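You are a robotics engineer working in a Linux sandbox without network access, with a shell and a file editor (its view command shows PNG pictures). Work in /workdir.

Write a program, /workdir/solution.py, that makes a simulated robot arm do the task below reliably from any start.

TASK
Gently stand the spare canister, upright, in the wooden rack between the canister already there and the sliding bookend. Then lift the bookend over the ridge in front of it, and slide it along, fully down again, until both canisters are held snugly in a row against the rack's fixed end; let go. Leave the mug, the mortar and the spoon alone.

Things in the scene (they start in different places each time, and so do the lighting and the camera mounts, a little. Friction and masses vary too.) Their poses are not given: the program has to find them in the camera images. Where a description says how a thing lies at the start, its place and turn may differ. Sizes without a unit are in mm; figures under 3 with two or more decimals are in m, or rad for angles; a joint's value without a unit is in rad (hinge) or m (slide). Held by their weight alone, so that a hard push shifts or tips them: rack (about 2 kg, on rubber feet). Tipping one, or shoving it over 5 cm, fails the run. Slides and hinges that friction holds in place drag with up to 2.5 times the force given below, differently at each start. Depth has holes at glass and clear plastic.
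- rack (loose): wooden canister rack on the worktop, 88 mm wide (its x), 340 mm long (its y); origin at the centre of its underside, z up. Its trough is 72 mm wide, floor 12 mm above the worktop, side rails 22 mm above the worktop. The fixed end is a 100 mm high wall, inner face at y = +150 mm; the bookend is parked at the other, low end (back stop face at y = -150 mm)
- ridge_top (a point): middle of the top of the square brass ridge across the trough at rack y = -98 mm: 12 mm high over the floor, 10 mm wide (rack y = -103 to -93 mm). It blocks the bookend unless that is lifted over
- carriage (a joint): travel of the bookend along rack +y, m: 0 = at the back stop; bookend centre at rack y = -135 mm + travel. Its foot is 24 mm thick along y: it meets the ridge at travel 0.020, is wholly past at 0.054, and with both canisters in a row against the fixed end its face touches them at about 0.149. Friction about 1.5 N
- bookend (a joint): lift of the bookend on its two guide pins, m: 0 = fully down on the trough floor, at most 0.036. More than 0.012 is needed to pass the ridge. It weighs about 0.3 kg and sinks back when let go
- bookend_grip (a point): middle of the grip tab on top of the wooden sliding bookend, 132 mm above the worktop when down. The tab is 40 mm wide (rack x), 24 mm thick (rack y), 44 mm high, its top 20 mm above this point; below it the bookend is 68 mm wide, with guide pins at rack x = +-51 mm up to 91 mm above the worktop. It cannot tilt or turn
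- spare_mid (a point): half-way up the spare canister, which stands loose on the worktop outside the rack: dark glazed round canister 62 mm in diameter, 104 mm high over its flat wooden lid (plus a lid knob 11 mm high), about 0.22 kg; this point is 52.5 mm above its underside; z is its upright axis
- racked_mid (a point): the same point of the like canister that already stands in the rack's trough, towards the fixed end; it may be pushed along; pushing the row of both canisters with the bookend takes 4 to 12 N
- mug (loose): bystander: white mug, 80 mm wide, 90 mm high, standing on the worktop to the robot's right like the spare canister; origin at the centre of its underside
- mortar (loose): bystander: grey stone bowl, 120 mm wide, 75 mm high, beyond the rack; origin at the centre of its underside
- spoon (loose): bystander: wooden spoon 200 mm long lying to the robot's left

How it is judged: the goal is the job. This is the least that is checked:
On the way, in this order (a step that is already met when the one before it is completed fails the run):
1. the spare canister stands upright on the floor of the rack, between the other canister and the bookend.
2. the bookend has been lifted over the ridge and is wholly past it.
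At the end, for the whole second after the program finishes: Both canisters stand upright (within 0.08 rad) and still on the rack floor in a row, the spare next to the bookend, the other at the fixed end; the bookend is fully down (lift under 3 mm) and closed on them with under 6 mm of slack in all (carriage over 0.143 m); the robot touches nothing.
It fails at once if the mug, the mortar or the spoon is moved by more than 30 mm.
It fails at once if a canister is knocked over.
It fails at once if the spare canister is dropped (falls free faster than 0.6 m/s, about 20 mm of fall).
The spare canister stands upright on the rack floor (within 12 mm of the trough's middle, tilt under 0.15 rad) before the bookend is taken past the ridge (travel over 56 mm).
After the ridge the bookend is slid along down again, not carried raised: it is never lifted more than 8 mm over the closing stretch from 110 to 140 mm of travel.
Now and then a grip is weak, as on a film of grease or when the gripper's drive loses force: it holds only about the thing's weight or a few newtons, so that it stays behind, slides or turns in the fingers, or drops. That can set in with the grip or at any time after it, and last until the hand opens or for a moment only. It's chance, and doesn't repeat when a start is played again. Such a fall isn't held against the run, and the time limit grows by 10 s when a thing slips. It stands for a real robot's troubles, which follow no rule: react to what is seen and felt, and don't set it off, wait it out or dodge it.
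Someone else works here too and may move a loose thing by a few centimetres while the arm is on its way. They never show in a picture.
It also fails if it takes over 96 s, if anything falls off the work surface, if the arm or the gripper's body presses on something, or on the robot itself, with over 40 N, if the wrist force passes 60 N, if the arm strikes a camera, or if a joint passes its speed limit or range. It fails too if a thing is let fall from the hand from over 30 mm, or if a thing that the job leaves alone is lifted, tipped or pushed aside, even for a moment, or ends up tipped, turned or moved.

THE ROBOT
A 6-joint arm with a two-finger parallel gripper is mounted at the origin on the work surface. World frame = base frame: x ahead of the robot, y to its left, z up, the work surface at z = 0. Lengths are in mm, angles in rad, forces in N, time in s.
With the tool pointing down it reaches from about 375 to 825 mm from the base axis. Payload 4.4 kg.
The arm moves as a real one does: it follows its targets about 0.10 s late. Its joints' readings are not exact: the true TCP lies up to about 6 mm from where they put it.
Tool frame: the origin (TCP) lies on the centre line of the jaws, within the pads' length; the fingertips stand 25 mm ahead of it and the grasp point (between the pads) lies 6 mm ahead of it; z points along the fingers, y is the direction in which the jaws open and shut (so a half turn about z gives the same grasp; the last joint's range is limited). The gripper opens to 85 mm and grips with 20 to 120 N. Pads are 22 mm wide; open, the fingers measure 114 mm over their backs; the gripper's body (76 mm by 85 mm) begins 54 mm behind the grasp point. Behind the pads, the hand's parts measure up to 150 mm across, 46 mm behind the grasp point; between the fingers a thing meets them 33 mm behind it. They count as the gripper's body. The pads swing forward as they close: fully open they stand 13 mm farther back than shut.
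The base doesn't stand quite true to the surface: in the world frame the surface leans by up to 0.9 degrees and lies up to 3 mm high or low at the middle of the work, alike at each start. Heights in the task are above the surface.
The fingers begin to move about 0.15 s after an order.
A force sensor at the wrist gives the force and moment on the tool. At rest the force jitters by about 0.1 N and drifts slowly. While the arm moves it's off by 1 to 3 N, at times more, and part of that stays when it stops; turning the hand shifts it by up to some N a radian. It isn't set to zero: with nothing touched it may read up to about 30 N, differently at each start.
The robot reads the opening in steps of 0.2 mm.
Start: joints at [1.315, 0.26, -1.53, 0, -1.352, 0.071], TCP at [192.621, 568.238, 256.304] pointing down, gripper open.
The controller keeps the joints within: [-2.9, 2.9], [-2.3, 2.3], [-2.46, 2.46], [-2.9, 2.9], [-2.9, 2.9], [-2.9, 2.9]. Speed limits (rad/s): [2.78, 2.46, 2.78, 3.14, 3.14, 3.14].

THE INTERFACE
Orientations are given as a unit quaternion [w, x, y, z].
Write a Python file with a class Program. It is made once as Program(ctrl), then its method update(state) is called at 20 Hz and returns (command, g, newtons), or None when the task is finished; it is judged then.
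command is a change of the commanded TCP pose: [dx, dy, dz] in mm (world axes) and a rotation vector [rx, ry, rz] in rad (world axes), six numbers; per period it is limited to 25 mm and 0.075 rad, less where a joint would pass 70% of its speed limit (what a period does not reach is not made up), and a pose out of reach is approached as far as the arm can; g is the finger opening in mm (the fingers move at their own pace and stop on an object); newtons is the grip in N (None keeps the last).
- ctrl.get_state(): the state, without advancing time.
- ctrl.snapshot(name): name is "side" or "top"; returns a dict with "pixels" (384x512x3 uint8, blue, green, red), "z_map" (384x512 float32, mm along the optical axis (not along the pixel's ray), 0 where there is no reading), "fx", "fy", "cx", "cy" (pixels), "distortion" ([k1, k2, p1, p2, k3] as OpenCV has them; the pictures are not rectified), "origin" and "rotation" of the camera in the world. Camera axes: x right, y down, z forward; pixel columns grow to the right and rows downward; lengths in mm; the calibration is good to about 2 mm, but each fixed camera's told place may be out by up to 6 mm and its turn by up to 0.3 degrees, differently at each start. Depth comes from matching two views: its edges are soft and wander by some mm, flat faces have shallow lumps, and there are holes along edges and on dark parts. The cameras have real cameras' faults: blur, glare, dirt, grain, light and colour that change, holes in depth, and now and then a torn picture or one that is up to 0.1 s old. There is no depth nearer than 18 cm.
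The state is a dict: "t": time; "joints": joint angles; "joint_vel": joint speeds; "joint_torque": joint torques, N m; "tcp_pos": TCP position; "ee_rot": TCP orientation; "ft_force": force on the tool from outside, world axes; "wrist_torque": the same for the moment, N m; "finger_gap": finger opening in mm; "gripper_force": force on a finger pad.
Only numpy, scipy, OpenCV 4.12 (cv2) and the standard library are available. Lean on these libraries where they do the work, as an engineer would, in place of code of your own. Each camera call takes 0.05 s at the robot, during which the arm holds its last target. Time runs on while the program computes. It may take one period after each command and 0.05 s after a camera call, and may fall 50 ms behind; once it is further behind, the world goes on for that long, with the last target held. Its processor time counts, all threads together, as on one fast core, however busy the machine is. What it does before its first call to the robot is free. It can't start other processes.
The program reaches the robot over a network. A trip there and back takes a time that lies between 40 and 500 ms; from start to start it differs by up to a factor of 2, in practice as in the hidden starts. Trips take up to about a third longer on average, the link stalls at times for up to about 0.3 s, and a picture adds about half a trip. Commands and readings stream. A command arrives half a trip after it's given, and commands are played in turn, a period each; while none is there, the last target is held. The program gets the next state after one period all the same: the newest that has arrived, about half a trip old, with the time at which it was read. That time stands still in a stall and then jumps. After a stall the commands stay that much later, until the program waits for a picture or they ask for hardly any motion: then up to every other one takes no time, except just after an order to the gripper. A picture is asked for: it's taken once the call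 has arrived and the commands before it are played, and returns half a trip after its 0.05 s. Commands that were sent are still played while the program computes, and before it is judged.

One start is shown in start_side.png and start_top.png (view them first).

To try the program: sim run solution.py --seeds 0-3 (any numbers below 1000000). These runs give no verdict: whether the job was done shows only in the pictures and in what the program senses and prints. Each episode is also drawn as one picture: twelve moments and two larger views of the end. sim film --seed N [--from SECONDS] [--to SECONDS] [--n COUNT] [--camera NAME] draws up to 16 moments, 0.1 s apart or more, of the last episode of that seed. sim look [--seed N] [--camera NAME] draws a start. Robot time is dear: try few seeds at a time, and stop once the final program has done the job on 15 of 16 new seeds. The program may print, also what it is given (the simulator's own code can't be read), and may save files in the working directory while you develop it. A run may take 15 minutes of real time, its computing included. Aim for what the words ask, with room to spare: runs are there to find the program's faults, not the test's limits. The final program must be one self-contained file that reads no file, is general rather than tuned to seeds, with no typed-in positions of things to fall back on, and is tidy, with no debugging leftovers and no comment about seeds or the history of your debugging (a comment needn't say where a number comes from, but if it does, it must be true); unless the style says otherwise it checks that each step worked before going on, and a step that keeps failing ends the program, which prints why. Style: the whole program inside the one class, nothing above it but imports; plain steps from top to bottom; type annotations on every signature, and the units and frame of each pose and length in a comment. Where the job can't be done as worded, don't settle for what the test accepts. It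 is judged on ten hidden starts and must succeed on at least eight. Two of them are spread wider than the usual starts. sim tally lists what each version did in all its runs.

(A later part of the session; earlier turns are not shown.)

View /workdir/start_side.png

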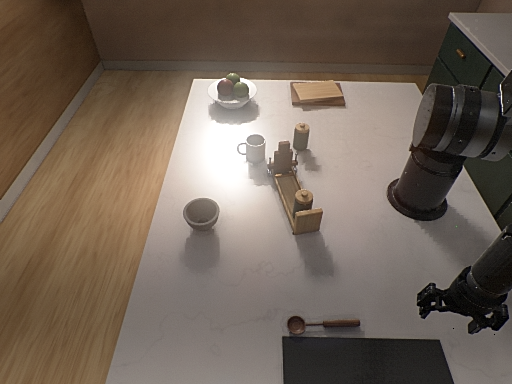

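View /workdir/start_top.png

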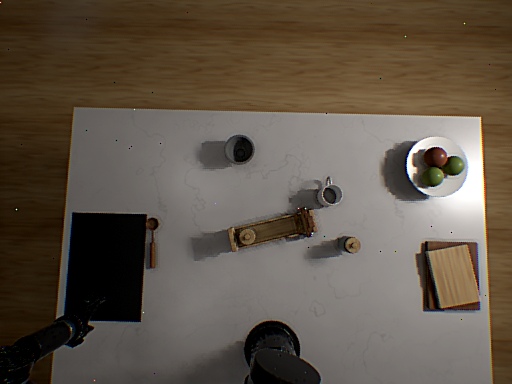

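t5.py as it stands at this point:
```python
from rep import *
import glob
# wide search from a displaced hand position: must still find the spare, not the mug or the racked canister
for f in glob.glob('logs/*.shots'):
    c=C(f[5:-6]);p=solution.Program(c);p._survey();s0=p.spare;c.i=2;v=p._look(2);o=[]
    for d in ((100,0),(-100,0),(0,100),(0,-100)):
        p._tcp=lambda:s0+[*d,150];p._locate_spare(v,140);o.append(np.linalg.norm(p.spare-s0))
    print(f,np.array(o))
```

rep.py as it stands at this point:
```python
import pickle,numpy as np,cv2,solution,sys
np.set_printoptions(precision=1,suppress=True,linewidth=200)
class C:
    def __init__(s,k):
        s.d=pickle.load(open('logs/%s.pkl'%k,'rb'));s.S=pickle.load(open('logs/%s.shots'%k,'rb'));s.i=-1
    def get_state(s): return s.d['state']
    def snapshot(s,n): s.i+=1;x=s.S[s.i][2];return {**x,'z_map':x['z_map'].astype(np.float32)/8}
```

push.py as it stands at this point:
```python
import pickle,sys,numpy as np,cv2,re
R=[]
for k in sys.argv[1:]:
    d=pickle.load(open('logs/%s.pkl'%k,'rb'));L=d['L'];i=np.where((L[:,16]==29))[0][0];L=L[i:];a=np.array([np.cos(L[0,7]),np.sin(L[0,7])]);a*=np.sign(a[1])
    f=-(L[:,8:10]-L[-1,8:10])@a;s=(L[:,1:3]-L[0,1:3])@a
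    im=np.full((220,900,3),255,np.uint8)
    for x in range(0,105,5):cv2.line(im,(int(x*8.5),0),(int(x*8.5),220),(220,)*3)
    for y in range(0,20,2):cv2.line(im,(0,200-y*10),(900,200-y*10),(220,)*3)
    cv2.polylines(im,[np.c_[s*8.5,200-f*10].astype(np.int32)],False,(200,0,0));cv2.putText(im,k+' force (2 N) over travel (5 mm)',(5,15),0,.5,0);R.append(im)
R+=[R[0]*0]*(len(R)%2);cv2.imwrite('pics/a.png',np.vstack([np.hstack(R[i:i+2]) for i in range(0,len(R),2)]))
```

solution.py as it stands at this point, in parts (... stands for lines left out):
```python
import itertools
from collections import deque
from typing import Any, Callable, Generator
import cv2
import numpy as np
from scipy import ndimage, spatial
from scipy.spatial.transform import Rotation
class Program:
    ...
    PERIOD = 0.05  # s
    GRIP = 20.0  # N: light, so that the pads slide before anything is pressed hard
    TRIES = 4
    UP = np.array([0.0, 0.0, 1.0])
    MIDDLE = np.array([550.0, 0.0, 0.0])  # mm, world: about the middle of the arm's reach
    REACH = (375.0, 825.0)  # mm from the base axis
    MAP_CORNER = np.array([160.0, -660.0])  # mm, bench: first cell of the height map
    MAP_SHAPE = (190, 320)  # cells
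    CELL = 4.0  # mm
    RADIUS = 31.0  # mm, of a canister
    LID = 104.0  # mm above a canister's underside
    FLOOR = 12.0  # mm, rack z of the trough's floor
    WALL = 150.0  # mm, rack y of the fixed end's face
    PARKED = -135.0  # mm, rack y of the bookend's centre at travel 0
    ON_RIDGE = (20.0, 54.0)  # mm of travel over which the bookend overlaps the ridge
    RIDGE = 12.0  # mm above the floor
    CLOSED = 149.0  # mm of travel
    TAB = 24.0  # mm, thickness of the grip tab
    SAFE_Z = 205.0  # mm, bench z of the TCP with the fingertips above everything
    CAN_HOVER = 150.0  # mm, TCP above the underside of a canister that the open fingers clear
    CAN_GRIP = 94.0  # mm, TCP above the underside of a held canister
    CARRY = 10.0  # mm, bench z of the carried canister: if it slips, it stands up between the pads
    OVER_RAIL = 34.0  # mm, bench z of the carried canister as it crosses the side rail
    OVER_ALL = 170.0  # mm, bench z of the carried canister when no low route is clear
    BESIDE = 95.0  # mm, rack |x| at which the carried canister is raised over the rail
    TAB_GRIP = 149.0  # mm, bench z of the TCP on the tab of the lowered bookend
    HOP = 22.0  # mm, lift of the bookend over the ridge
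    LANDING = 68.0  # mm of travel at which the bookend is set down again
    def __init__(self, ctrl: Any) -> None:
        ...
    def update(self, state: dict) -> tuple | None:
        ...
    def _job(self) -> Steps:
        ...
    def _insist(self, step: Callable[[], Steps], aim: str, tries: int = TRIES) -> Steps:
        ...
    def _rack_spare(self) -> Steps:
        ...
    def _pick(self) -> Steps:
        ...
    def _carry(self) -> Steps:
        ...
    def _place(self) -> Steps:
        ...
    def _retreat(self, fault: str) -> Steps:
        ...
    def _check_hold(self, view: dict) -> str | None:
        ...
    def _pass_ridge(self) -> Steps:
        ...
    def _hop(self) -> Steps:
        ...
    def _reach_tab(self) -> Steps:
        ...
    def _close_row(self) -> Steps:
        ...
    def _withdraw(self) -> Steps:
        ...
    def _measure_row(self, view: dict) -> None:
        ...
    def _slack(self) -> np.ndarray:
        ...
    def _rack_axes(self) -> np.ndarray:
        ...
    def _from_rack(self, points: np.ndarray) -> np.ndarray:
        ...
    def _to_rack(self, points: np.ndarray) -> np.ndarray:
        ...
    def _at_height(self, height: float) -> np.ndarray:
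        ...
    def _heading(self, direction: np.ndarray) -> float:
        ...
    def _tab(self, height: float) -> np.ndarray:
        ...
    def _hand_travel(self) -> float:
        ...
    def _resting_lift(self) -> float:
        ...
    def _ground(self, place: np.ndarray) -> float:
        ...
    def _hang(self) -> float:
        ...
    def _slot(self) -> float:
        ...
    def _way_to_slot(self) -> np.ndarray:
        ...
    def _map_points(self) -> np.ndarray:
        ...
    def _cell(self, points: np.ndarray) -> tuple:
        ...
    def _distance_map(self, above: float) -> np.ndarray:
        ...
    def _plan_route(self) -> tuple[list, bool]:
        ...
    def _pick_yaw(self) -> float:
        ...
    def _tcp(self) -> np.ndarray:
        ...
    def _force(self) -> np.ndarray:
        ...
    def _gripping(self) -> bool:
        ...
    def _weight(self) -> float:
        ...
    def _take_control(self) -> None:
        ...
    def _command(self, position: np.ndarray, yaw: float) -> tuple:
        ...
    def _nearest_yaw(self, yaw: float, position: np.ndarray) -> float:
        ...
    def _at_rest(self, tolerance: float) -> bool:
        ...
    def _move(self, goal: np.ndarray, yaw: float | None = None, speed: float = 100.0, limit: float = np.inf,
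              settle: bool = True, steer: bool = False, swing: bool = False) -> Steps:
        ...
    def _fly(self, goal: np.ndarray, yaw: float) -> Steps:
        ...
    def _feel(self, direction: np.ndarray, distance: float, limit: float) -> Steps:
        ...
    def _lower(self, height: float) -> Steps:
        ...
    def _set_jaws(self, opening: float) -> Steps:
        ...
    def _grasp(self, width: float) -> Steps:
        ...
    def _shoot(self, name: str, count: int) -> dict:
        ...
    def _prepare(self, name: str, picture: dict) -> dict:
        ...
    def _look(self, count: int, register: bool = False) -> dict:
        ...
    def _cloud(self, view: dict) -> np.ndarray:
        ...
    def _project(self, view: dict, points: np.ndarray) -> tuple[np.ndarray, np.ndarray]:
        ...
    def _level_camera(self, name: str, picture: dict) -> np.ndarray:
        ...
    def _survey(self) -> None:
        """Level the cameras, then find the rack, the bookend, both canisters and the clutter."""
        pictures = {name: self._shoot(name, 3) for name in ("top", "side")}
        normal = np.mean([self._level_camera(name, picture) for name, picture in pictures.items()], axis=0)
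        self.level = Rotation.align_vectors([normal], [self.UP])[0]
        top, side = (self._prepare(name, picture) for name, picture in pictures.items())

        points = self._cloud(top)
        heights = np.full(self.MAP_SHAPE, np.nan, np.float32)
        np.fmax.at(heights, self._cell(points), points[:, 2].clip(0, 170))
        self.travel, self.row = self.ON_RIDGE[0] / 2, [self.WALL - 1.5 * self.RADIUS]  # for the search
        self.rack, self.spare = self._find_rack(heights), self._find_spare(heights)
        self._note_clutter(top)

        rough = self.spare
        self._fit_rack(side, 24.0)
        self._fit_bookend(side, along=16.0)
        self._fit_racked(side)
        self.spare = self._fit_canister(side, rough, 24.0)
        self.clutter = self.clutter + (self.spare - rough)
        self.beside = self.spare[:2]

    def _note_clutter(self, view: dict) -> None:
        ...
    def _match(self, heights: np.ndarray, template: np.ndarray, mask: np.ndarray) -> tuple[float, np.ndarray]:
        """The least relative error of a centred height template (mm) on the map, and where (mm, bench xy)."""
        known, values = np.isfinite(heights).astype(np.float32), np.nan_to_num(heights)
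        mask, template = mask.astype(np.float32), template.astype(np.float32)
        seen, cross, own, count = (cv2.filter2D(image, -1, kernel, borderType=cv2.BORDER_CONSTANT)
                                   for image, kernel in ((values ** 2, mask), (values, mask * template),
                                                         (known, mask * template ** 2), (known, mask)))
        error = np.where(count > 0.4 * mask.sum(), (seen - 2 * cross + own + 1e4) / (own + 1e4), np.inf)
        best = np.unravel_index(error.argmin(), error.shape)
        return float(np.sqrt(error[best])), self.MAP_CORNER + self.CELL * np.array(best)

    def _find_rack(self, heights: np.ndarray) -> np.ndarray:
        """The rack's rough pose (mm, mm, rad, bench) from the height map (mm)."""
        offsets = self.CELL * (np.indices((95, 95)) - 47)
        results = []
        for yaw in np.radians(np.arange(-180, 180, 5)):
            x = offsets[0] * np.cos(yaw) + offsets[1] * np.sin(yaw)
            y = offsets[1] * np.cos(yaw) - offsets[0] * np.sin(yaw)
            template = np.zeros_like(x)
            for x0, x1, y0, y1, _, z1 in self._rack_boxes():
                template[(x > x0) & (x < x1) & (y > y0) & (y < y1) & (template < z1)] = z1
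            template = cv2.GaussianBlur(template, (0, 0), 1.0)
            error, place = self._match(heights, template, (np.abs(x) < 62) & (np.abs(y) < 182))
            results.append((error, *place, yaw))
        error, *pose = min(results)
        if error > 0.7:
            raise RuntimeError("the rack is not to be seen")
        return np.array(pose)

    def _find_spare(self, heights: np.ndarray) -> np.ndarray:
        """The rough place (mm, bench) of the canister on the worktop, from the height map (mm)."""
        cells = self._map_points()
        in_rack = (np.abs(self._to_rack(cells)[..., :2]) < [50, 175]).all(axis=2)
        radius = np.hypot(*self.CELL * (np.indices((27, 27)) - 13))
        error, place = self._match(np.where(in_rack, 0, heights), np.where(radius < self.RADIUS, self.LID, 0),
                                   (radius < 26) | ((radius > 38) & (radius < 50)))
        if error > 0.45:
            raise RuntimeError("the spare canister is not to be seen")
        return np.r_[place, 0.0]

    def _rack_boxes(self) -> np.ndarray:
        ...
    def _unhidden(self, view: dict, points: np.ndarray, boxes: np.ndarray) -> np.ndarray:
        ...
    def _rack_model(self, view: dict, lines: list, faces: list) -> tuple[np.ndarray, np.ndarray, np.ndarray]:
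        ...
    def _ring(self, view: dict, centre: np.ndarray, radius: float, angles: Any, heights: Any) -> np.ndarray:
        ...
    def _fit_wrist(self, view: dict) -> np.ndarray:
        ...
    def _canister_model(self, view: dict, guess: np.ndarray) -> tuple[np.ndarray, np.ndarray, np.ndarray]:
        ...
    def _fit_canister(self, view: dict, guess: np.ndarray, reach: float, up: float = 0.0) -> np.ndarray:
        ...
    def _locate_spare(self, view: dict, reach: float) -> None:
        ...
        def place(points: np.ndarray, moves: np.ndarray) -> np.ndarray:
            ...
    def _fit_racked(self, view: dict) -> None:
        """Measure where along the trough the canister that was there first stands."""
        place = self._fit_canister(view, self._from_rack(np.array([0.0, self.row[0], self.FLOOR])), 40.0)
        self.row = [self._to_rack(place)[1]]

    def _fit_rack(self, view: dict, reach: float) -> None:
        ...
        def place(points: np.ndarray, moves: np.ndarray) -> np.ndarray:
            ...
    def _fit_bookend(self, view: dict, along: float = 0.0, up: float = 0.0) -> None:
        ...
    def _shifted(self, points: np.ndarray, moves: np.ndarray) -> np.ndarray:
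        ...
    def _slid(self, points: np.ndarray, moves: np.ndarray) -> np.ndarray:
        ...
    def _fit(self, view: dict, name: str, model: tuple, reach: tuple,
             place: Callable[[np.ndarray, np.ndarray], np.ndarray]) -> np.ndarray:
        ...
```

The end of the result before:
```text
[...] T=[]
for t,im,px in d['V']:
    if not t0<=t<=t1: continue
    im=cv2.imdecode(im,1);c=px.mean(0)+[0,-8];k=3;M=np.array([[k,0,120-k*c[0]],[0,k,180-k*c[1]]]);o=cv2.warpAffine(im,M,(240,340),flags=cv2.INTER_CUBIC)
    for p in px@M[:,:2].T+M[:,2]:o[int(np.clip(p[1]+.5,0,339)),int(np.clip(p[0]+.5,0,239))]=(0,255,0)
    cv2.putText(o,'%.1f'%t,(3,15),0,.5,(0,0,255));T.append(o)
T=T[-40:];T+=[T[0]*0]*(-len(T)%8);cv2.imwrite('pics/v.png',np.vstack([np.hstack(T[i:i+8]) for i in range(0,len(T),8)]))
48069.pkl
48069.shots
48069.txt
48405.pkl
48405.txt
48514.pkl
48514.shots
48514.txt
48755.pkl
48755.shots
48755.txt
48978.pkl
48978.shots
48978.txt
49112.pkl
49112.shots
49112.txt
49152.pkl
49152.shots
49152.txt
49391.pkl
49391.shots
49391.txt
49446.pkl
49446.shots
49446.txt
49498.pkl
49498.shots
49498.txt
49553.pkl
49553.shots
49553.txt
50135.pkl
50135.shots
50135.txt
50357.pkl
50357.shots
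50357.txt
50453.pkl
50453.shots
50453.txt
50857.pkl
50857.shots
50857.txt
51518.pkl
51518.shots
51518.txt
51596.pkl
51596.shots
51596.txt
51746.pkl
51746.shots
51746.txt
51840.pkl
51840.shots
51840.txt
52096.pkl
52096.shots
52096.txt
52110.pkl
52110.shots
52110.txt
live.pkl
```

```bash
cd /workdir && cp solution.py v_before.py && cat > t8.py <<'E'
from rep import *
import glob
exec(open('ed.py').read())
E
python3 - <<'E'
exec(open('/workdir/ed.py').read())
rep("self.travel, self.row = self.ON_RIDGE[0] / 2, [self.WALL - 1.5 * self.RADIUS]  # for the search\n","self.travel = self.ON_RIDGE[0] / 2  # the middle of where it can be parked\n")
rep("count > 0.4 * mask.sum()","count > 0.6 * mask.sum()")
rep("""            error, place = self._match(heights, template, (np.abs(x) < 62) & (np.abs(y) < 182))
""","""            unknown = (np.abs(x) < 38) & (y > 20) & (y < self.WALL - 2)  # the canister stands somewhere here
            error, place = self._match(heights, template, (np.abs(x) < 62) & (np.abs(y) < 182) & ~unknown)
""")
save()
E
cat > t8.py <<'E'
from rep import *
import glob
for f in sorted(glob.glob('logs/*.shots')):
    k=f[5:10];c=C(k);p=solution.Program(c)
    om=p._match;res=[]
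    def m(h,t,kk):
        r=om(h,t,kk);res.append((round(r[0],2),r[1],len(res)*5-180));return r
    p._match=m
    def stop(*a): raise RuntimeError('x')
    p._note_clutter=stop
    try:p._survey()
    except Exception as e:pass
    R=sorted(res[:72],key=lambda r:r[0]);b=R[0]
    o=[r for r in R if abs((r[2]-b[2]+180)%360-180)>30 or np.linalg.norm(r[1]-b[1])>50][0]
    print(k,b,o,res[72:],[l for l in c.d['E'] if ' rack ' in l][:1])
E
python3 t8.py
```

```text
48069 (0.36, array([596.,  48.]), -10) (0.63, array([ 264., -448.]), -80) [(0.2, array([ 400., -420.]), 180)] ['2.5 rack [596.5  54.5  -8.7] [14.5  8. ]']
48514 (0.33, array([616.,  84.]), -15) (0.68, array([884., -68.]), -155) [(0.16, array([ 496., -192.]), 180)] ['2.2 rack [616.   89.5 -13.7] [16.3 10.3]']
48755 (0.39, array([512., 112.]), 10) (0.61, array([ 500., -128.]), 165) [(0.18, array([ 572., -384.]), 180)] []
48978 (0.54, array([592., 164.]), 0) (0.6, array([608., -84.]), -175) [(0.17, array([ 500., -280.]), 180)] ['1.7 rack [581.5 161.5   0. ] [14.4  8.6]']
49112 (0.4, array([488.,   4.]), -15) (0.56, array([ 432., -240.]), 170) [(0.19, array([ 408., -388.]), 180)] ['1.7 rack [498.5   5.5 -15.6] [15.6  9.2]']
49152 (0.35, array([520.,  44.]), -15) (0.63, array([ 484., -200.]), 175) [(0.19, array([ 488., -352.]), 180)] ['2.3 rack [517.   43.5 -15.4] [15.7 10. ]']
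49391 (0.41, array([492.,  80.]), -5) (0.68, array([888., 236.]), -35) [(0.16, array([ 484., -224.]), 180)] ['2.3 rack [495.   75.5  -7.5] [16.2 10.1]']
49446 (0.41, array([500., -24.]), 10) (0.7, array([ 884., -112.]), -165) [(0.14, array([ 612., -236.]), 180)] ['1.5 rack [500.5 -17.5   9.2] [14.7  8.4]']
49498 (0.35, array([636., 188.]), -5) (0.55, array([644., 476.]), 5) [(0.14, array([ 472., -232.]), 180)] ['2.2 rack [647.  191.5  -4.8] [15.9 10. ]']
49553 (0.36, array([552., 168.]), -15) (0.58, array([508., -80.]), 175) [(0.15, array([ 640., -272.]), 180)] ['1.6 rack [552.  170.5 -13.3] [17.  10.8]']
50135 (0.43, array([564.,  24.]), -15) (0.68, array([900., 252.]), -30) [(0.15, array([ 600., -388.]), 180)] ['1.5 rack [553.5  34.  -16.1] [16.7 10.1]']
50357 (0.38, array([628.,  48.]), -10) (0.67, array([ 596., -200.]), 175) [(0.16, array([ 504., -192.]), 180)] ['1.6 rack [628.5  43.  -10.8] [15.6  9.5]']
50453 (0.42, array([556.,  16.]), 10) (0.69, array([892.,  52.]), -145) [(0.19, array([ 416., -344.]), 180)] ['2.4 rack [553.   14.   12.7] [12.6  7.3]']
50857 (0.37, array([440., 144.]), 5) (0.61, array([496., -96.]), -155) [(0.15, array([ 556., -200.]), 180)] ['1.5 rack [441.  149.    2.1] [17.2 11. ]']
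51518 (0.53, array([668.,  40.]), 15) (0.56, array([ 716., -208.]), -170) [(0.16, array([ 500., -164.]), 180)] ['2.1 rack [671.   43.5  12.3] [15.9  9.9]']
51596 (0.43, array([428.,  92.]), 10) (0.64, array([ 484., -156.]), -165) [(0.19, array([ 520., -376.]), 180)] ['1.5 rack [427.   90.5  10. ] [15.1  8.9]']
51746 (0.43, array([504.,  80.]), -10) (0.53, array([ 444., -160.]), 165) [(0.17, array([ 656., -240.]), 180)] ['1.9 rack [501.5  82.  -12.7] [14.8  8.3]']
51840 (0.39, array([612., 120.]), -10) (0.56, array([ 584., -128.]), 175) [(0.14, array([ 484., -196.]), 180)] ['2.3 rack [603.5 108.5  -7.5] [15.8  9.7]']
52096 (0.44, array([516.,  36.]), -10) (0.54, array([ 440., -204.]), 160) [(0.17, array([ 384., -340.]), 180)] ['2.0 rack [515.5  49.5 -11.7] [13.5  7.7]']
52110 (0.36, array([532.,  84.]), -5) (0.66, array([ 536., -164.]), -175) [(0.18, array([ 536., -248.]), 180)] ['1.8 rack [533.   91.5  -4.4] [16.1  9.7]']
```

```bash
cd /workdir && python3 - <<'E'
exec(open('/workdir/ed.py').read())
between("    def _find_rack(","    def _find_spare(",'''    def _find_rack(self, heights: np.ndarray) -> None:
        """Find the rack's rough pose, and roughly where its canister stands, on the height map (mm)."""
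        offsets = self.CELL * (np.indices((95, 95)) - 47)
        self.travel = self.ON_RIDGE[0] / 2  # the middle of where the bookend can be parked
        results = []
        for yaw, gap in itertools.product(np.radians(np.arange(-180, 180, 6)), (10.0, 35.0, 60.0)):
            self.row = [self.WALL - self.RADIUS - gap]
            x = offsets[0] * np.cos(yaw) + offsets[1] * np.sin(yaw)
            y = offsets[1] * np.cos(yaw) - offsets[0] * np.sin(yaw)
            template = np.zeros_like(x)
            for x0, x1, y0, y1, _, z1 in self._rack_boxes():
                template[(x > x0) & (x < x1) & (y > y0) & (y < y1) & (template < z1)] = z1
            template = cv2.GaussianBlur(template, (0, 0), 1.0)
            error, place = self._match(heights, template, (np.abs(x) < 62) & (np.abs(y) < 182))
            results.append((error, *place, yaw, self.row))
        error, *pose, self.row = min(results)
        if error > 0.7:
            raise RuntimeError("the rack is not to be seen")
        self.rack = np.array(pose)

''')
rep("""        self.travel = self.ON_RIDGE[0] / 2  # the middle of where it can be parked
        self.rack, self.spare = self._find_rack(heights), self._find_spare(heights)
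""","""        self._find_rack(heights)
        self.spare = self._find_spare(heights)
""")
save()
E
cat > t8.py <<'E'
from rep import *
import glob,time
cv2.setNumThreads(1)
for f in sorted(glob.glob('logs/*.shots')):
    k=f[5:10];c=C(k);p=solution.Program(c)
    om=p._match;res=[]
    def m(h,t,kk):
        r=om(h,t,kk);res.append((round(r[0],2),r[1],len(res)//3*6-180,len(res)%3));return r
    p._match=m
    t=time.process_time()
    try:p._survey()
    except Exception as e:print(e)
    R=sorted(res[:180],key=lambda r:r[0]);b=R[0]
    o=[r for r in R if abs((r[2]-b[2]+180)%360-180)>30 or np.linalg.norm(r[1]-b[1])>50][0]
    print(k,b,o[0],p.rack*[1,1,57.3],np.round(p.row),round(p.travel),[l[9:30] for l in c.d['E'] if ' rack ' in l][:1],round(time.process_time()-t,2))
E
python3 t8.py
```

```text
48069 (0.38, array([592.,  48.]), -12, 0) 0.64 [596.5  54.5  -8.6] [110.] 9 ['[596.5  54.5  -8.7] ['] 2.94
48514 (0.37, array([616.,  84.]), -12, 1) 0.57 [616.   89.5 -13.7] [93.] 10 ['[616.   89.5 -13.7] ['] 2.93
48755 (0.43, array([512., 108.]), 6, 1) 0.7 [515.5 116.    7.9] [78.] 16 [] 2.86
48978 (0.48, array([592., 164.]), 0, 1) 0.69 [581.5 161.5   0. ] [84.] 4 ['[581.5 161.5   0. ] ['] 2.85
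49112 (0.38, array([484.,   8.]), -18, 0) 0.66 [498.5   5.5 -15.7] [111.] 11 ['[498.5   5.5 -15.6] ['] 2.86
49152 (0.38, array([520.,  44.]), -18, 1) 0.64 [517.   43.5 -15.3] [81.] 15 ['[517.   43.5 -15.4] ['] 2.85
49391 (0.36, array([492.,  80.]), -6, 1) 0.56 [495.   75.5  -7.3] [91.] 16 ['[495.   75.5  -7.5] ['] 2.77
49446 (0.39, array([508., -24.]), 12, 0) 0.68 [500.5 -17.5   9.1] [114.] 18 ['[500.5 -17.5   9.2] ['] 2.83
49498 (0.35, array([640., 188.]), -6, 1) 0.65 [647.  191.5  -4.9] [76.] 6 ['[647.  191.5  -4.8] ['] 2.84
49553 (0.45, array([552., 164.]), -12, 0) 0.7 [552.5 170.5 -13.3] [105.] 18 ['[552.  170.5 -13.3] ['] 2.85
50135 (0.38, array([560.,  28.]), -18, 0) 0.69 [553.5  34.  -16.1] [109.] 8 ['[553.5  34.  -16.1] ['] 2.84
50357 (0.35, array([628.,  44.]), -12, 1) 0.64 [629.   42.5 -10.7] [84.] 16 ['[628.5  43.  -10.8] ['] 2.83
50453 (0.33, array([560.,  16.]), 12, 1) 0.64 [553.5  14.   12.8] [79.] 5 ['[553.   14.   12.7] ['] 2.78
50857 (0.43, array([440., 144.]), 6, 1) 0.5 [441.  149.    2.2] [92.] 8 ['[441.  149.    2.1] ['] 2.79
51518 (0.41, array([668.,  40.]), 12, 0) 0.61 [671.   43.5  12.4] [101.] 2 ['[671.   43.5  12.3] ['] 2.76
51596 (0.48, array([432.,  96.]), 12, 1) 0.69 [427.5  91.   10.1] [91.] 2 ['[427.   90.5  10. ] ['] 2.78
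51746 (0.33, array([504.,  80.]), -12, 0) 0.65 [501.5  82.  -12.8] [107.] 8 ['[501.5  82.  -12.7] ['] 2.79
51840 (0.39, array([616., 116.]), -6, 0) 0.61 [603.5 108.5  -7.5] [114.] 18 ['[603.5 108.5  -7.5] ['] 2.84
52096 (0.34, array([516.,  36.]), -12, 1) 0.59 [515.5  49.5 -11.8] [82.] 6 ['[515.5  49.5 -11.7] ['] 2.79
52110 (0.38, array([528.,  84.]), -6, 0) 0.55 [533.   91.5  -4.5] [102.] 8 ['[533.   91.5  -4.4] ['] 2.73
```

```bash
cd /workdir && sed -i 's/(10.0, 35.0, 60.0)/(15.0, 45.0)/' solution.py && cat > t8.py <<'E'
from rep import *
import glob,time
cv2.setNumThreads(1)
for f in sorted(glob.glob('logs/*.shots')):
  out=[]
  for knee in (22,45,70):
    k=f[5:10];c=C(k);p=solution.Program(c)
    om=p._match;res=[]
    g=lambda h:np.interp(h,[0,22,170],[0,knee,170]).astype(np.float32)
    def m(h,t,kk):
        r=om(g(h),g(t),kk);res.append((round(r[0],2),r[1],len(res)//2*6-180,len(res)%2));return r
    p._match=m
    t=time.process_time()
    try:p._survey()
    except Exception as e:print(e)
    R=sorted(res[:120],key=lambda r:r[0]);b=R[0]
    o=[r for r in R if abs((r[2]-b[2]+180)%360-180)>30 or np.linalg.norm(r[1]-b[1])>50][0]
    out.append((b[0],o[0],round(o[0]/b[0],2),res[120][0]))
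  print(k,out,p.rack*[1,1,57.3],np.round(p.row),round(time.process_time()-t,2))
E
python3 t8.py
```

```text
48069 [(0.43, 0.65, 1.51, 0.2), (0.37, 0.64, 1.73, 0.24), (0.33, 0.55, 1.67, 0.27)] [596.5  54.5  -8.6] [110.] 2.34
48514 [(0.45, 0.69, 1.53, 0.16), (0.38, 0.65, 1.71, 0.21), (0.34, 0.6, 1.76, 0.26)] [616.   89.5 -13.7] [93.] 2.35
48755 [(0.39, 0.69, 1.77, 0.18), (0.35, 0.63, 1.8, 0.22), (0.33, 0.59, 1.79, 0.27)] [515.5 116.    7.9] [77.] 2.36
48978 [(0.55, 0.7, 1.27, 0.17), (0.46, 0.64, 1.39, 0.22), (0.41, 0.58, 1.41, 0.27)] [581.5 161.5   0. ] [84.] 2.31
49112 [(0.43, 0.68, 1.58, 0.19), (0.37, 0.66, 1.78, 0.23), (0.34, 0.56, 1.65, 0.28)] [498.5   5.5 -15.7] [111.] 2.27
49152 [(0.36, 0.65, 1.81, 0.19), (0.32, 0.62, 1.94, 0.23), (0.32, 0.58, 1.81, 0.27)] [517.   43.5 -15.3] [81.] 2.3
49391 [(0.46, 0.68, 1.48, 0.16), (0.39, 0.63, 1.62, 0.21), (0.34, 0.59, 1.74, 0.25)] [495.   75.5  -7.3] [91.] 2.27
49446 [(0.4, 0.68, 1.7, 0.14), (0.34, 0.64, 1.88, 0.17), (0.31, 0.55, 1.77, 0.2)] [500.5 -17.5   9.1] [114.] 2.34
49498 [(0.34, 0.68, 2.0, 0.14), (0.31, 0.64, 2.06, 0.18), (0.29, 0.6, 2.07, 0.23)] [647.5 191.5  -4.9] [75.] 2.4
49553 [(0.41, 0.69, 1.68, 0.15), (0.35, 0.67, 1.91, 0.17), (0.31, 0.58, 1.87, 0.2)] [552.5 170.5 -13.3] [105.] 2.42
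50135 [(0.44, 0.67, 1.52, 0.15), (0.36, 0.66, 1.83, 0.17), (0.32, 0.57, 1.78, 0.2)] [553.5  34.  -16.1] [111.] 2.41
50357 [(0.35, 0.65, 1.86, 0.16), (0.31, 0.64, 2.06, 0.21), (0.3, 0.6, 2.0, 0.26)] [629.5  42.5 -10.5] [84.] 2.34
50453 [(0.32, 0.66, 2.06, 0.19), (0.29, 0.63, 2.17, 0.22), (0.27, 0.59, 2.19, 0.25)] [553.5  14.   12.8] [78.] 2.31
50857 [(0.44, 0.55, 1.25, 0.15), (0.38, 0.57, 1.5, 0.2), (0.34, 0.6, 1.76, 0.24)] [441.  149.    2.2] [92.] 2.37
51518 [(0.4, 0.64, 1.6, 0.16), (0.35, 0.61, 1.74, 0.2), (0.32, 0.59, 1.84, 0.26)] [671.   43.5  12.4] [101.] 2.33
51596 [(0.44, 0.71, 1.61, 0.19), (0.36, 0.63, 1.75, 0.21), (0.32, 0.58, 1.81, 0.25)] [427.   90.5  10.1] [92.] 2.26
51746 [(0.34, 0.67, 1.97, 0.17), (0.3, 0.64, 2.13, 0.21), (0.27, 0.56, 2.07, 0.26)] [501.5  82.  -12.8] [107.] 2.27
51840 [(0.41, 0.59, 1.44, 0.14), (0.36, 0.61, 1.69, 0.19), (0.34, 0.54, 1.59, 0.24)] [603.5 108.5  -7.5] [113.] 2.31
52096 [(0.43, 0.62, 1.44, 0.17), (0.36, 0.66, 1.83, 0.21), (0.32, 0.61, 1.91, 0.25)] [515.5  49.5 -11.8] [82.] 2.27
52110 [(0.34, 0.56, 1.65, 0.18), (0.29, 0.59, 2.03, 0.23), (0.28, 0.59, 2.11, 0.28)] [533.   91.5  -4.5] [101.] 2.31
```

```bash
cd /workdir && python3 - <<'E'
exec(open('/workdir/ed.py').read())
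rep("""        known, values = np.isfinite(heights).astype(np.float32), np.nan_to_num(heights)
        mask, template = mask.astype(np.float32), template.astype(np.float32)
""","""        known, mask = np.isfinite(heights).astype(np.float32), mask.astype(np.float32)
        values, template = (np.interp(image, [0, 22, 170], [0, 50, 170]).astype(np.float32)  # makes low rails count
                            for image in (np.nan_to_num(heights), template))
""")
rep("if error > 0.7:","if error > 0.6:")
rep("""        place = self._fit_canister(view, self._from_rack(np.array([0.0, self.row[0], self.FLOOR])), 40.0)
        self.row = [self._to_rack(place)[1]]
""","""        model = self._canister_model(view, self._from_rack(np.array([0.0, self.row[0], self.FLOOR])))
        self.row = [self.row[0] + self._fit(view, "racked canister", model, (8.0, 40.0, 0.0), self._slid)[1]]
""")
save()
E
python3 t8.py | cut -c1-30,85-; cat logs/50453.txt | tail -42; cat > hop.py <<'E'
import pickle,sys,numpy as np,cv2,re
rows=[]
for k in sys.argv[1:]:
    d=pickle.load(open('logs/%s.pkl'%k,'rb'));L=d['L']
    t0=[float(l.split()[0]) for l in d['E'] if ' jaws 2' in l][0]-1.5
    R=[(float(l.split()[0]),np.array(re.search(r'\[(.*?)\]',l)[1].split(),float)) for l in d['E'] if ' rack ' in l]
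    r0=[r for t,r in R if t<t0][-1];a=np.radians(r0[2]);A=np.array([[np.cos(a),np.sin(a),0],[-np.sin(a),np.cos(a),0],[0,0,1]])
    print(k,[(round(t-t0),(A@(r-r0)).round(1).tolist()) for t,r in R if t>t0])
    L=L[(L[:,0]>t0)&(L[:,0]<t0+14)];W=900;im=np.full((260,W,3),255,np.uint8)
    F=(L[:,8:11]-L[0,8:11])@A.T;P=(L[:,1:4]-L[0,1:4])@A.T;T=(L[:,4:7]-L[0,1:4])@A.T
    for v in range(-12,13,2):cv2.line(im,(0,130-v*10),(W,130-v*10),(150 if v==0 else 230,)*3)
    for Y,c in((F[:,0]*10,(0,0,255)),(F[:,1]*10,(0,160,0)),(F[:,2]*10,(255,0,0)),(P[:,0]*10,(0,0,0)),(T[:,0]*10,(200,0,200)),(P[:,1]*1.5,(150,150,150))):
        cv2.polylines(im,[np.c_[(L[:,0]-t0)/14*W,130-Y].astype(np.int32)],False,c)
    cv2.putText(im,k,(3,15),0,.5,0);rows.append(im)
rows+=[rows[0]*0]*(len(rows)%2)
cv2.imwrite('pics/a.png',np.vstack([np.hstack(rows[i:i+2]) for i in range(0,len(rows),2)]))
E
python3 hop.py 50453 51746 48978 49498 49152 51518 51840 50357
```

View /workdir/pics/a.png

```text
48069 [(0.36, 0.63, 1.75, 0.246.5  54.5  -8.6] [110.] 2.35
48514 [(0.37, 0.64, 1.73, 0.22[616.   89.5 -13.7] [93.] 2.38
48755 [(0.34, 0.62, 1.82, 0.23515.5 116.    7.9] [78.] 2.36
48978 [(0.45, 0.62, 1.38, 0.23 [581.5 161.5   0. ] [84.] 2.35
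49112 [(0.36, 0.64, 1.78, 0.24[498.5   5.5 -15.7] [110.] 2.32
49152 [(0.32, 0.61, 1.91, 0.24[517.   43.5 -15.3] [82.] 2.32
49391 [(0.38, 0.62, 1.63, 0.2195.   75.5  -7.3] [92.] 2.34
49446 [(0.33, 0.62, 1.88, 0.18 [500.5 -17.5   9.1] [114.] 2.41
49498 [(0.3, 0.63, 2.1, 0.19),7.5 191.5  -4.9] [76.] 2.38
49553 [(0.34, 0.65, 1.91, 0.18[552.5 170.5 -13.3] [106.] 2.31
50135 [(0.35, 0.66, 1.89, 0.18 [553.5  34.  -16.1] [111.] 2.3
50357 [(0.31, 0.63, 2.03, 0.22 [629.5  42.5 -10.5] [84.] 2.38
50453 [(0.28, 0.62, 2.21, 0.23 [553.5  14.   12.8] [78.] 2.4
50857 [(0.37, 0.58, 1.57, 0.21 [441.  149.    2.2] [92.] 2.41
51518 [(0.34, 0.61, 1.79, 0.22 [671.   43.5  12.4] [101.] 2.41
51596 [(0.35, 0.62, 1.77, 0.22[427.   90.5  10.1] [92.] 2.39
51746 [(0.29, 0.63, 2.17, 0.22 [501.5  82.  -12.8] [108.] 2.37
51840 [(0.35, 0.61, 1.74, 0.2)03.5 108.5  -7.5] [114.] 2.36
52096 [(0.35, 0.65, 1.86, 0.22515.5  49.5 -11.8] [82.] 2.36
52110 [(0.29, 0.6, 2.07, 0.24)533.   91.5  -4.5] [102.] 2.3
38.0 rack [554.5   5.   12.5] [13.  7.]
38.0 bookend 4.5 0.0 tcp [  1.    3.1 205.5] [10.8  4.5]
38.0 bookend 4.5 0.0 tcp [  1.    3.1 205.5] [10.8  4.5]
40.1 move True [ 582.7 -122.4  149. ] -77.5 err [-0.4  0.1  0. ] dF [-0.1 -0.  -0. ] gap 54.0
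40.9 jaws 23.6 25.8 dF [-0.1 -0.2  7.8]
42.2 move True [ 583.2 -122.5  171. ] -77.5 err [-0.5  0.1 -0.8] dF [ -4.1   1.4 -11.4] gap 23.6
43.7 move True [575.3 -94.9 169. ] -77.5 err [ 0.2 -0.3  1.9] dF [ 8.9 -4.2  0.8] gap 23.6
44.3 rack [552.5  13.5  11.5] [13.4  7.4]
46.1 move True [575.8 -94.3 161.7] -77.5 err [ 1.  -0.1 -2.6] dF [-8.2  1.  52.8] gap 23.6
46.1 move False [575.8 -94.3 161.7] -77.5 err [ 1.  -0.1 -2.6] dF [-13.9   0.6  58.6] gap 23.6
46.1 lower 149.0 159.1 [575.8 -94.3 161.7] err [ 1.  -0.1 -2.6] dF [-13.9   0.6  58.6]
46.6 jaws 28.8 0.0 dF [  7.    0.8 -29.9]
47.8 move True [575.8 -94.3 205. ] -77.5 err [2.2 0.6 3.2] dF [  2.3   1.5 -25.9] gap 29.0
48.3 move True [574.6 -94.6 205. ] -78.5 err [-0.3  1.2 -1.5] dF [ 0.3  0.4 -0.1] gap 29.0
49.1 wrist [-0.5  0.   0. ] [18.2 11.9]
49.1 rack [554.5  14.   11.9] [13.4  7.5]
49.1 bookend 24.6 0.0 tcp [ -2.8  25.8 205.5] [10.4  4.4]
49.1 bookend 24.6 0.0 tcp [ -2.8  25.8 205.5] [10.4  4.4]
51.3 move True [577.3 -94.  149. ] -78.1 err [-0.2  0.4  0.5] dF [ 0.3 -0.1 -0.2] gap 54.0
52.1 jaws 23.8 23.6 dF [ 0.8 -5.1  7.3]
53.4 move True [578.  -94.1 171. ] -78.1 err [-0.5  0.4 -0.5] dF [ -5.9   6.3 -10.6] gap 23.8
54.3 move True [574.8 -86.  170. ] -78.1 err [1.5 0.7 2.9] dF [ 6.7 -2.5 -6.3] gap 23.8
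54.7 rack [552.5  21.   11.3] [13.5  7.5]
56.6 move True [568.8 -51.4 170.2] -78.1 err [ 0.1 -0.8  0.5] dF [-3.1 -2.4  6.5] gap 23.8
57.0 rack [551.   21.5  11. ] [13.7  8. ]
58.6 move True [568.8 -51.4 152.5] -78.1 err [0.4 0.3 1.6] dF [3.6 0.7 0.4] gap 23.8
62.4 lower 149.0 143.2 [568.8 -51.4 143.3] err [-0.   0.4 -0.1] dF [3.8 0.7 0.4]
62.9 jaws 28.1 0.0 dF [-0.9  0.9  0.6]
63.7 move True [568.8 -51.4 149. ] -78.1 err [-2.1  0.5 -1.7] dF [-1.9  2.4  1.9] gap 29.0
64.5 rack [553.   22.   11.5] [14.1  7.9]
64.5 bookend 62.1 0.0 tcp [  0.9  60.4 149.5] [8.9 4.8]
68.2 move True [553.7  24.5 148.7] -78.1 err [-0.4 -0.8 -0.1] dF [-1.2 -5.2 -3.2] gap 29.0
69.1 rack [552.5  23.   11.3] [14.5  8.1]
69.1 can [534. 124.  12.] inrack [  1.8 102.7  12. ] tcp-can jaw/perp/z [101.3  -1.7 136.7] [14.3  8.7]
69.1 can [549.2  63.8  12. ] inrack [ 4.8 40.6 12. ] tcp-can jaw/perp/z [ 39.1  -4.1 136.7] [11.8  6.4]
70.8 move True [551.   37.6 148.7] -78.1 err [ 0.1 -0.1  0.4] dF [0.8 0.2 0. ] gap 29.0
74.8 jaws 34.0 0.0 dF [-0.6  2.8  1.3]
76.4 move True [549.6  44.5 220. ] -78.1 err [0.6 0.5 1. ] dF [0.2 0.3 0.1] gap 34.0
77.6 rack [551.  31.  11.] [14.2  7.8]
77.6 can [529.9 145.3  12. ] inrack [  1.  116.3  12. ] tcp-can jaw/perp/z [102.4  -1.  209.2] [15.7  9.6]
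77.6 can [544.2  86.   12. ] inrack [ 3.7 55.3 12. ] tcp-can jaw/perp/z [ 41.3  -2.7 209.2] [11.6  6.4]
77.6 bookend 147.0 0.0 tcp [  1.7 148.9 221.2] [12.6  8. ]
50453 [(5, [-0.1, 8.7, -1.0]), (10, [1.9, 8.8, -0.6]), (15, [1.5, 16.1, -1.2]), (18, [0.2, 16.9, -1.5]), (25, [2.2, 16.9, -1.0]), (30, [1.9, 18.0, -1.2]), (38, [2.2, 26.1, -1.5])]
51746 [(5, [0.7, -0.9, 0.0]), (7, [0.5, 0.1, 0.2]), (12, [1.0, 0.2, -0.5]), (16, [1.4, 0.8, 0.0]), (22, [1.2, 1.3, -0.4]), (24, [1.7, -0.6, -0.5]), (27, [1.6, -0.2, -0.5]), (32, [1.1, -0.3, -0.2])]
48978 [(5, [0.5, 0.5, 0.2]), (7, [0.5, 1.0, -0.2]), (12, [1.0, 1.5, -0.2]), (16, [0.5, 2.0, -0.6]), (22, [0.0, 2.0, -0.4])]
49498 [(5, [-0.2, 8.5, 0.2]), (8, [-0.3, 9.5, 0.0]), (14, [-0.3, 10.0, 0.2]), (16, [0.6, 11.1, 0.2]), (22, [0.1, 10.5, 0.0]), (26, [0.7, 10.1, 0.4]), (32, [0.0, 11.5, 0.0])]
49152 [(5, [0.5, 0.1, 0.6]), (7, [2.1, 0.1, 0.6]), (11, [4.8, 1.3, 0.6]), (15, [5.2, 2.0, 0.6]), (22, [4.5, 2.3, 0.6])]
51518 [(5, [-0.2, 1.6, -0.4]), (7, [-0.6, 1.7, -0.6]), (12, [0.2, 1.0, -0.4]), (16, [-0.2, 1.6, -0.2]), (22, [0.1, 2.5, -0.6])]
51840 [(5, [-0.1, 0.5, 0.4]), (7, [0.5, 0.1, 0.2]), (13, [-0.1, 0.5, 0.0]), (17, [2.0, 0.3, 1.3])]
50357 [(4, [0.6, -0.4, 0.0]), (6, [-1.0, -0.2, -0.6]), (11, [0.3, 1.1, 0.0]), (15, [1.5, 0.3, 0.0]), (21, [0.4, 0.6, -0.2])]
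```

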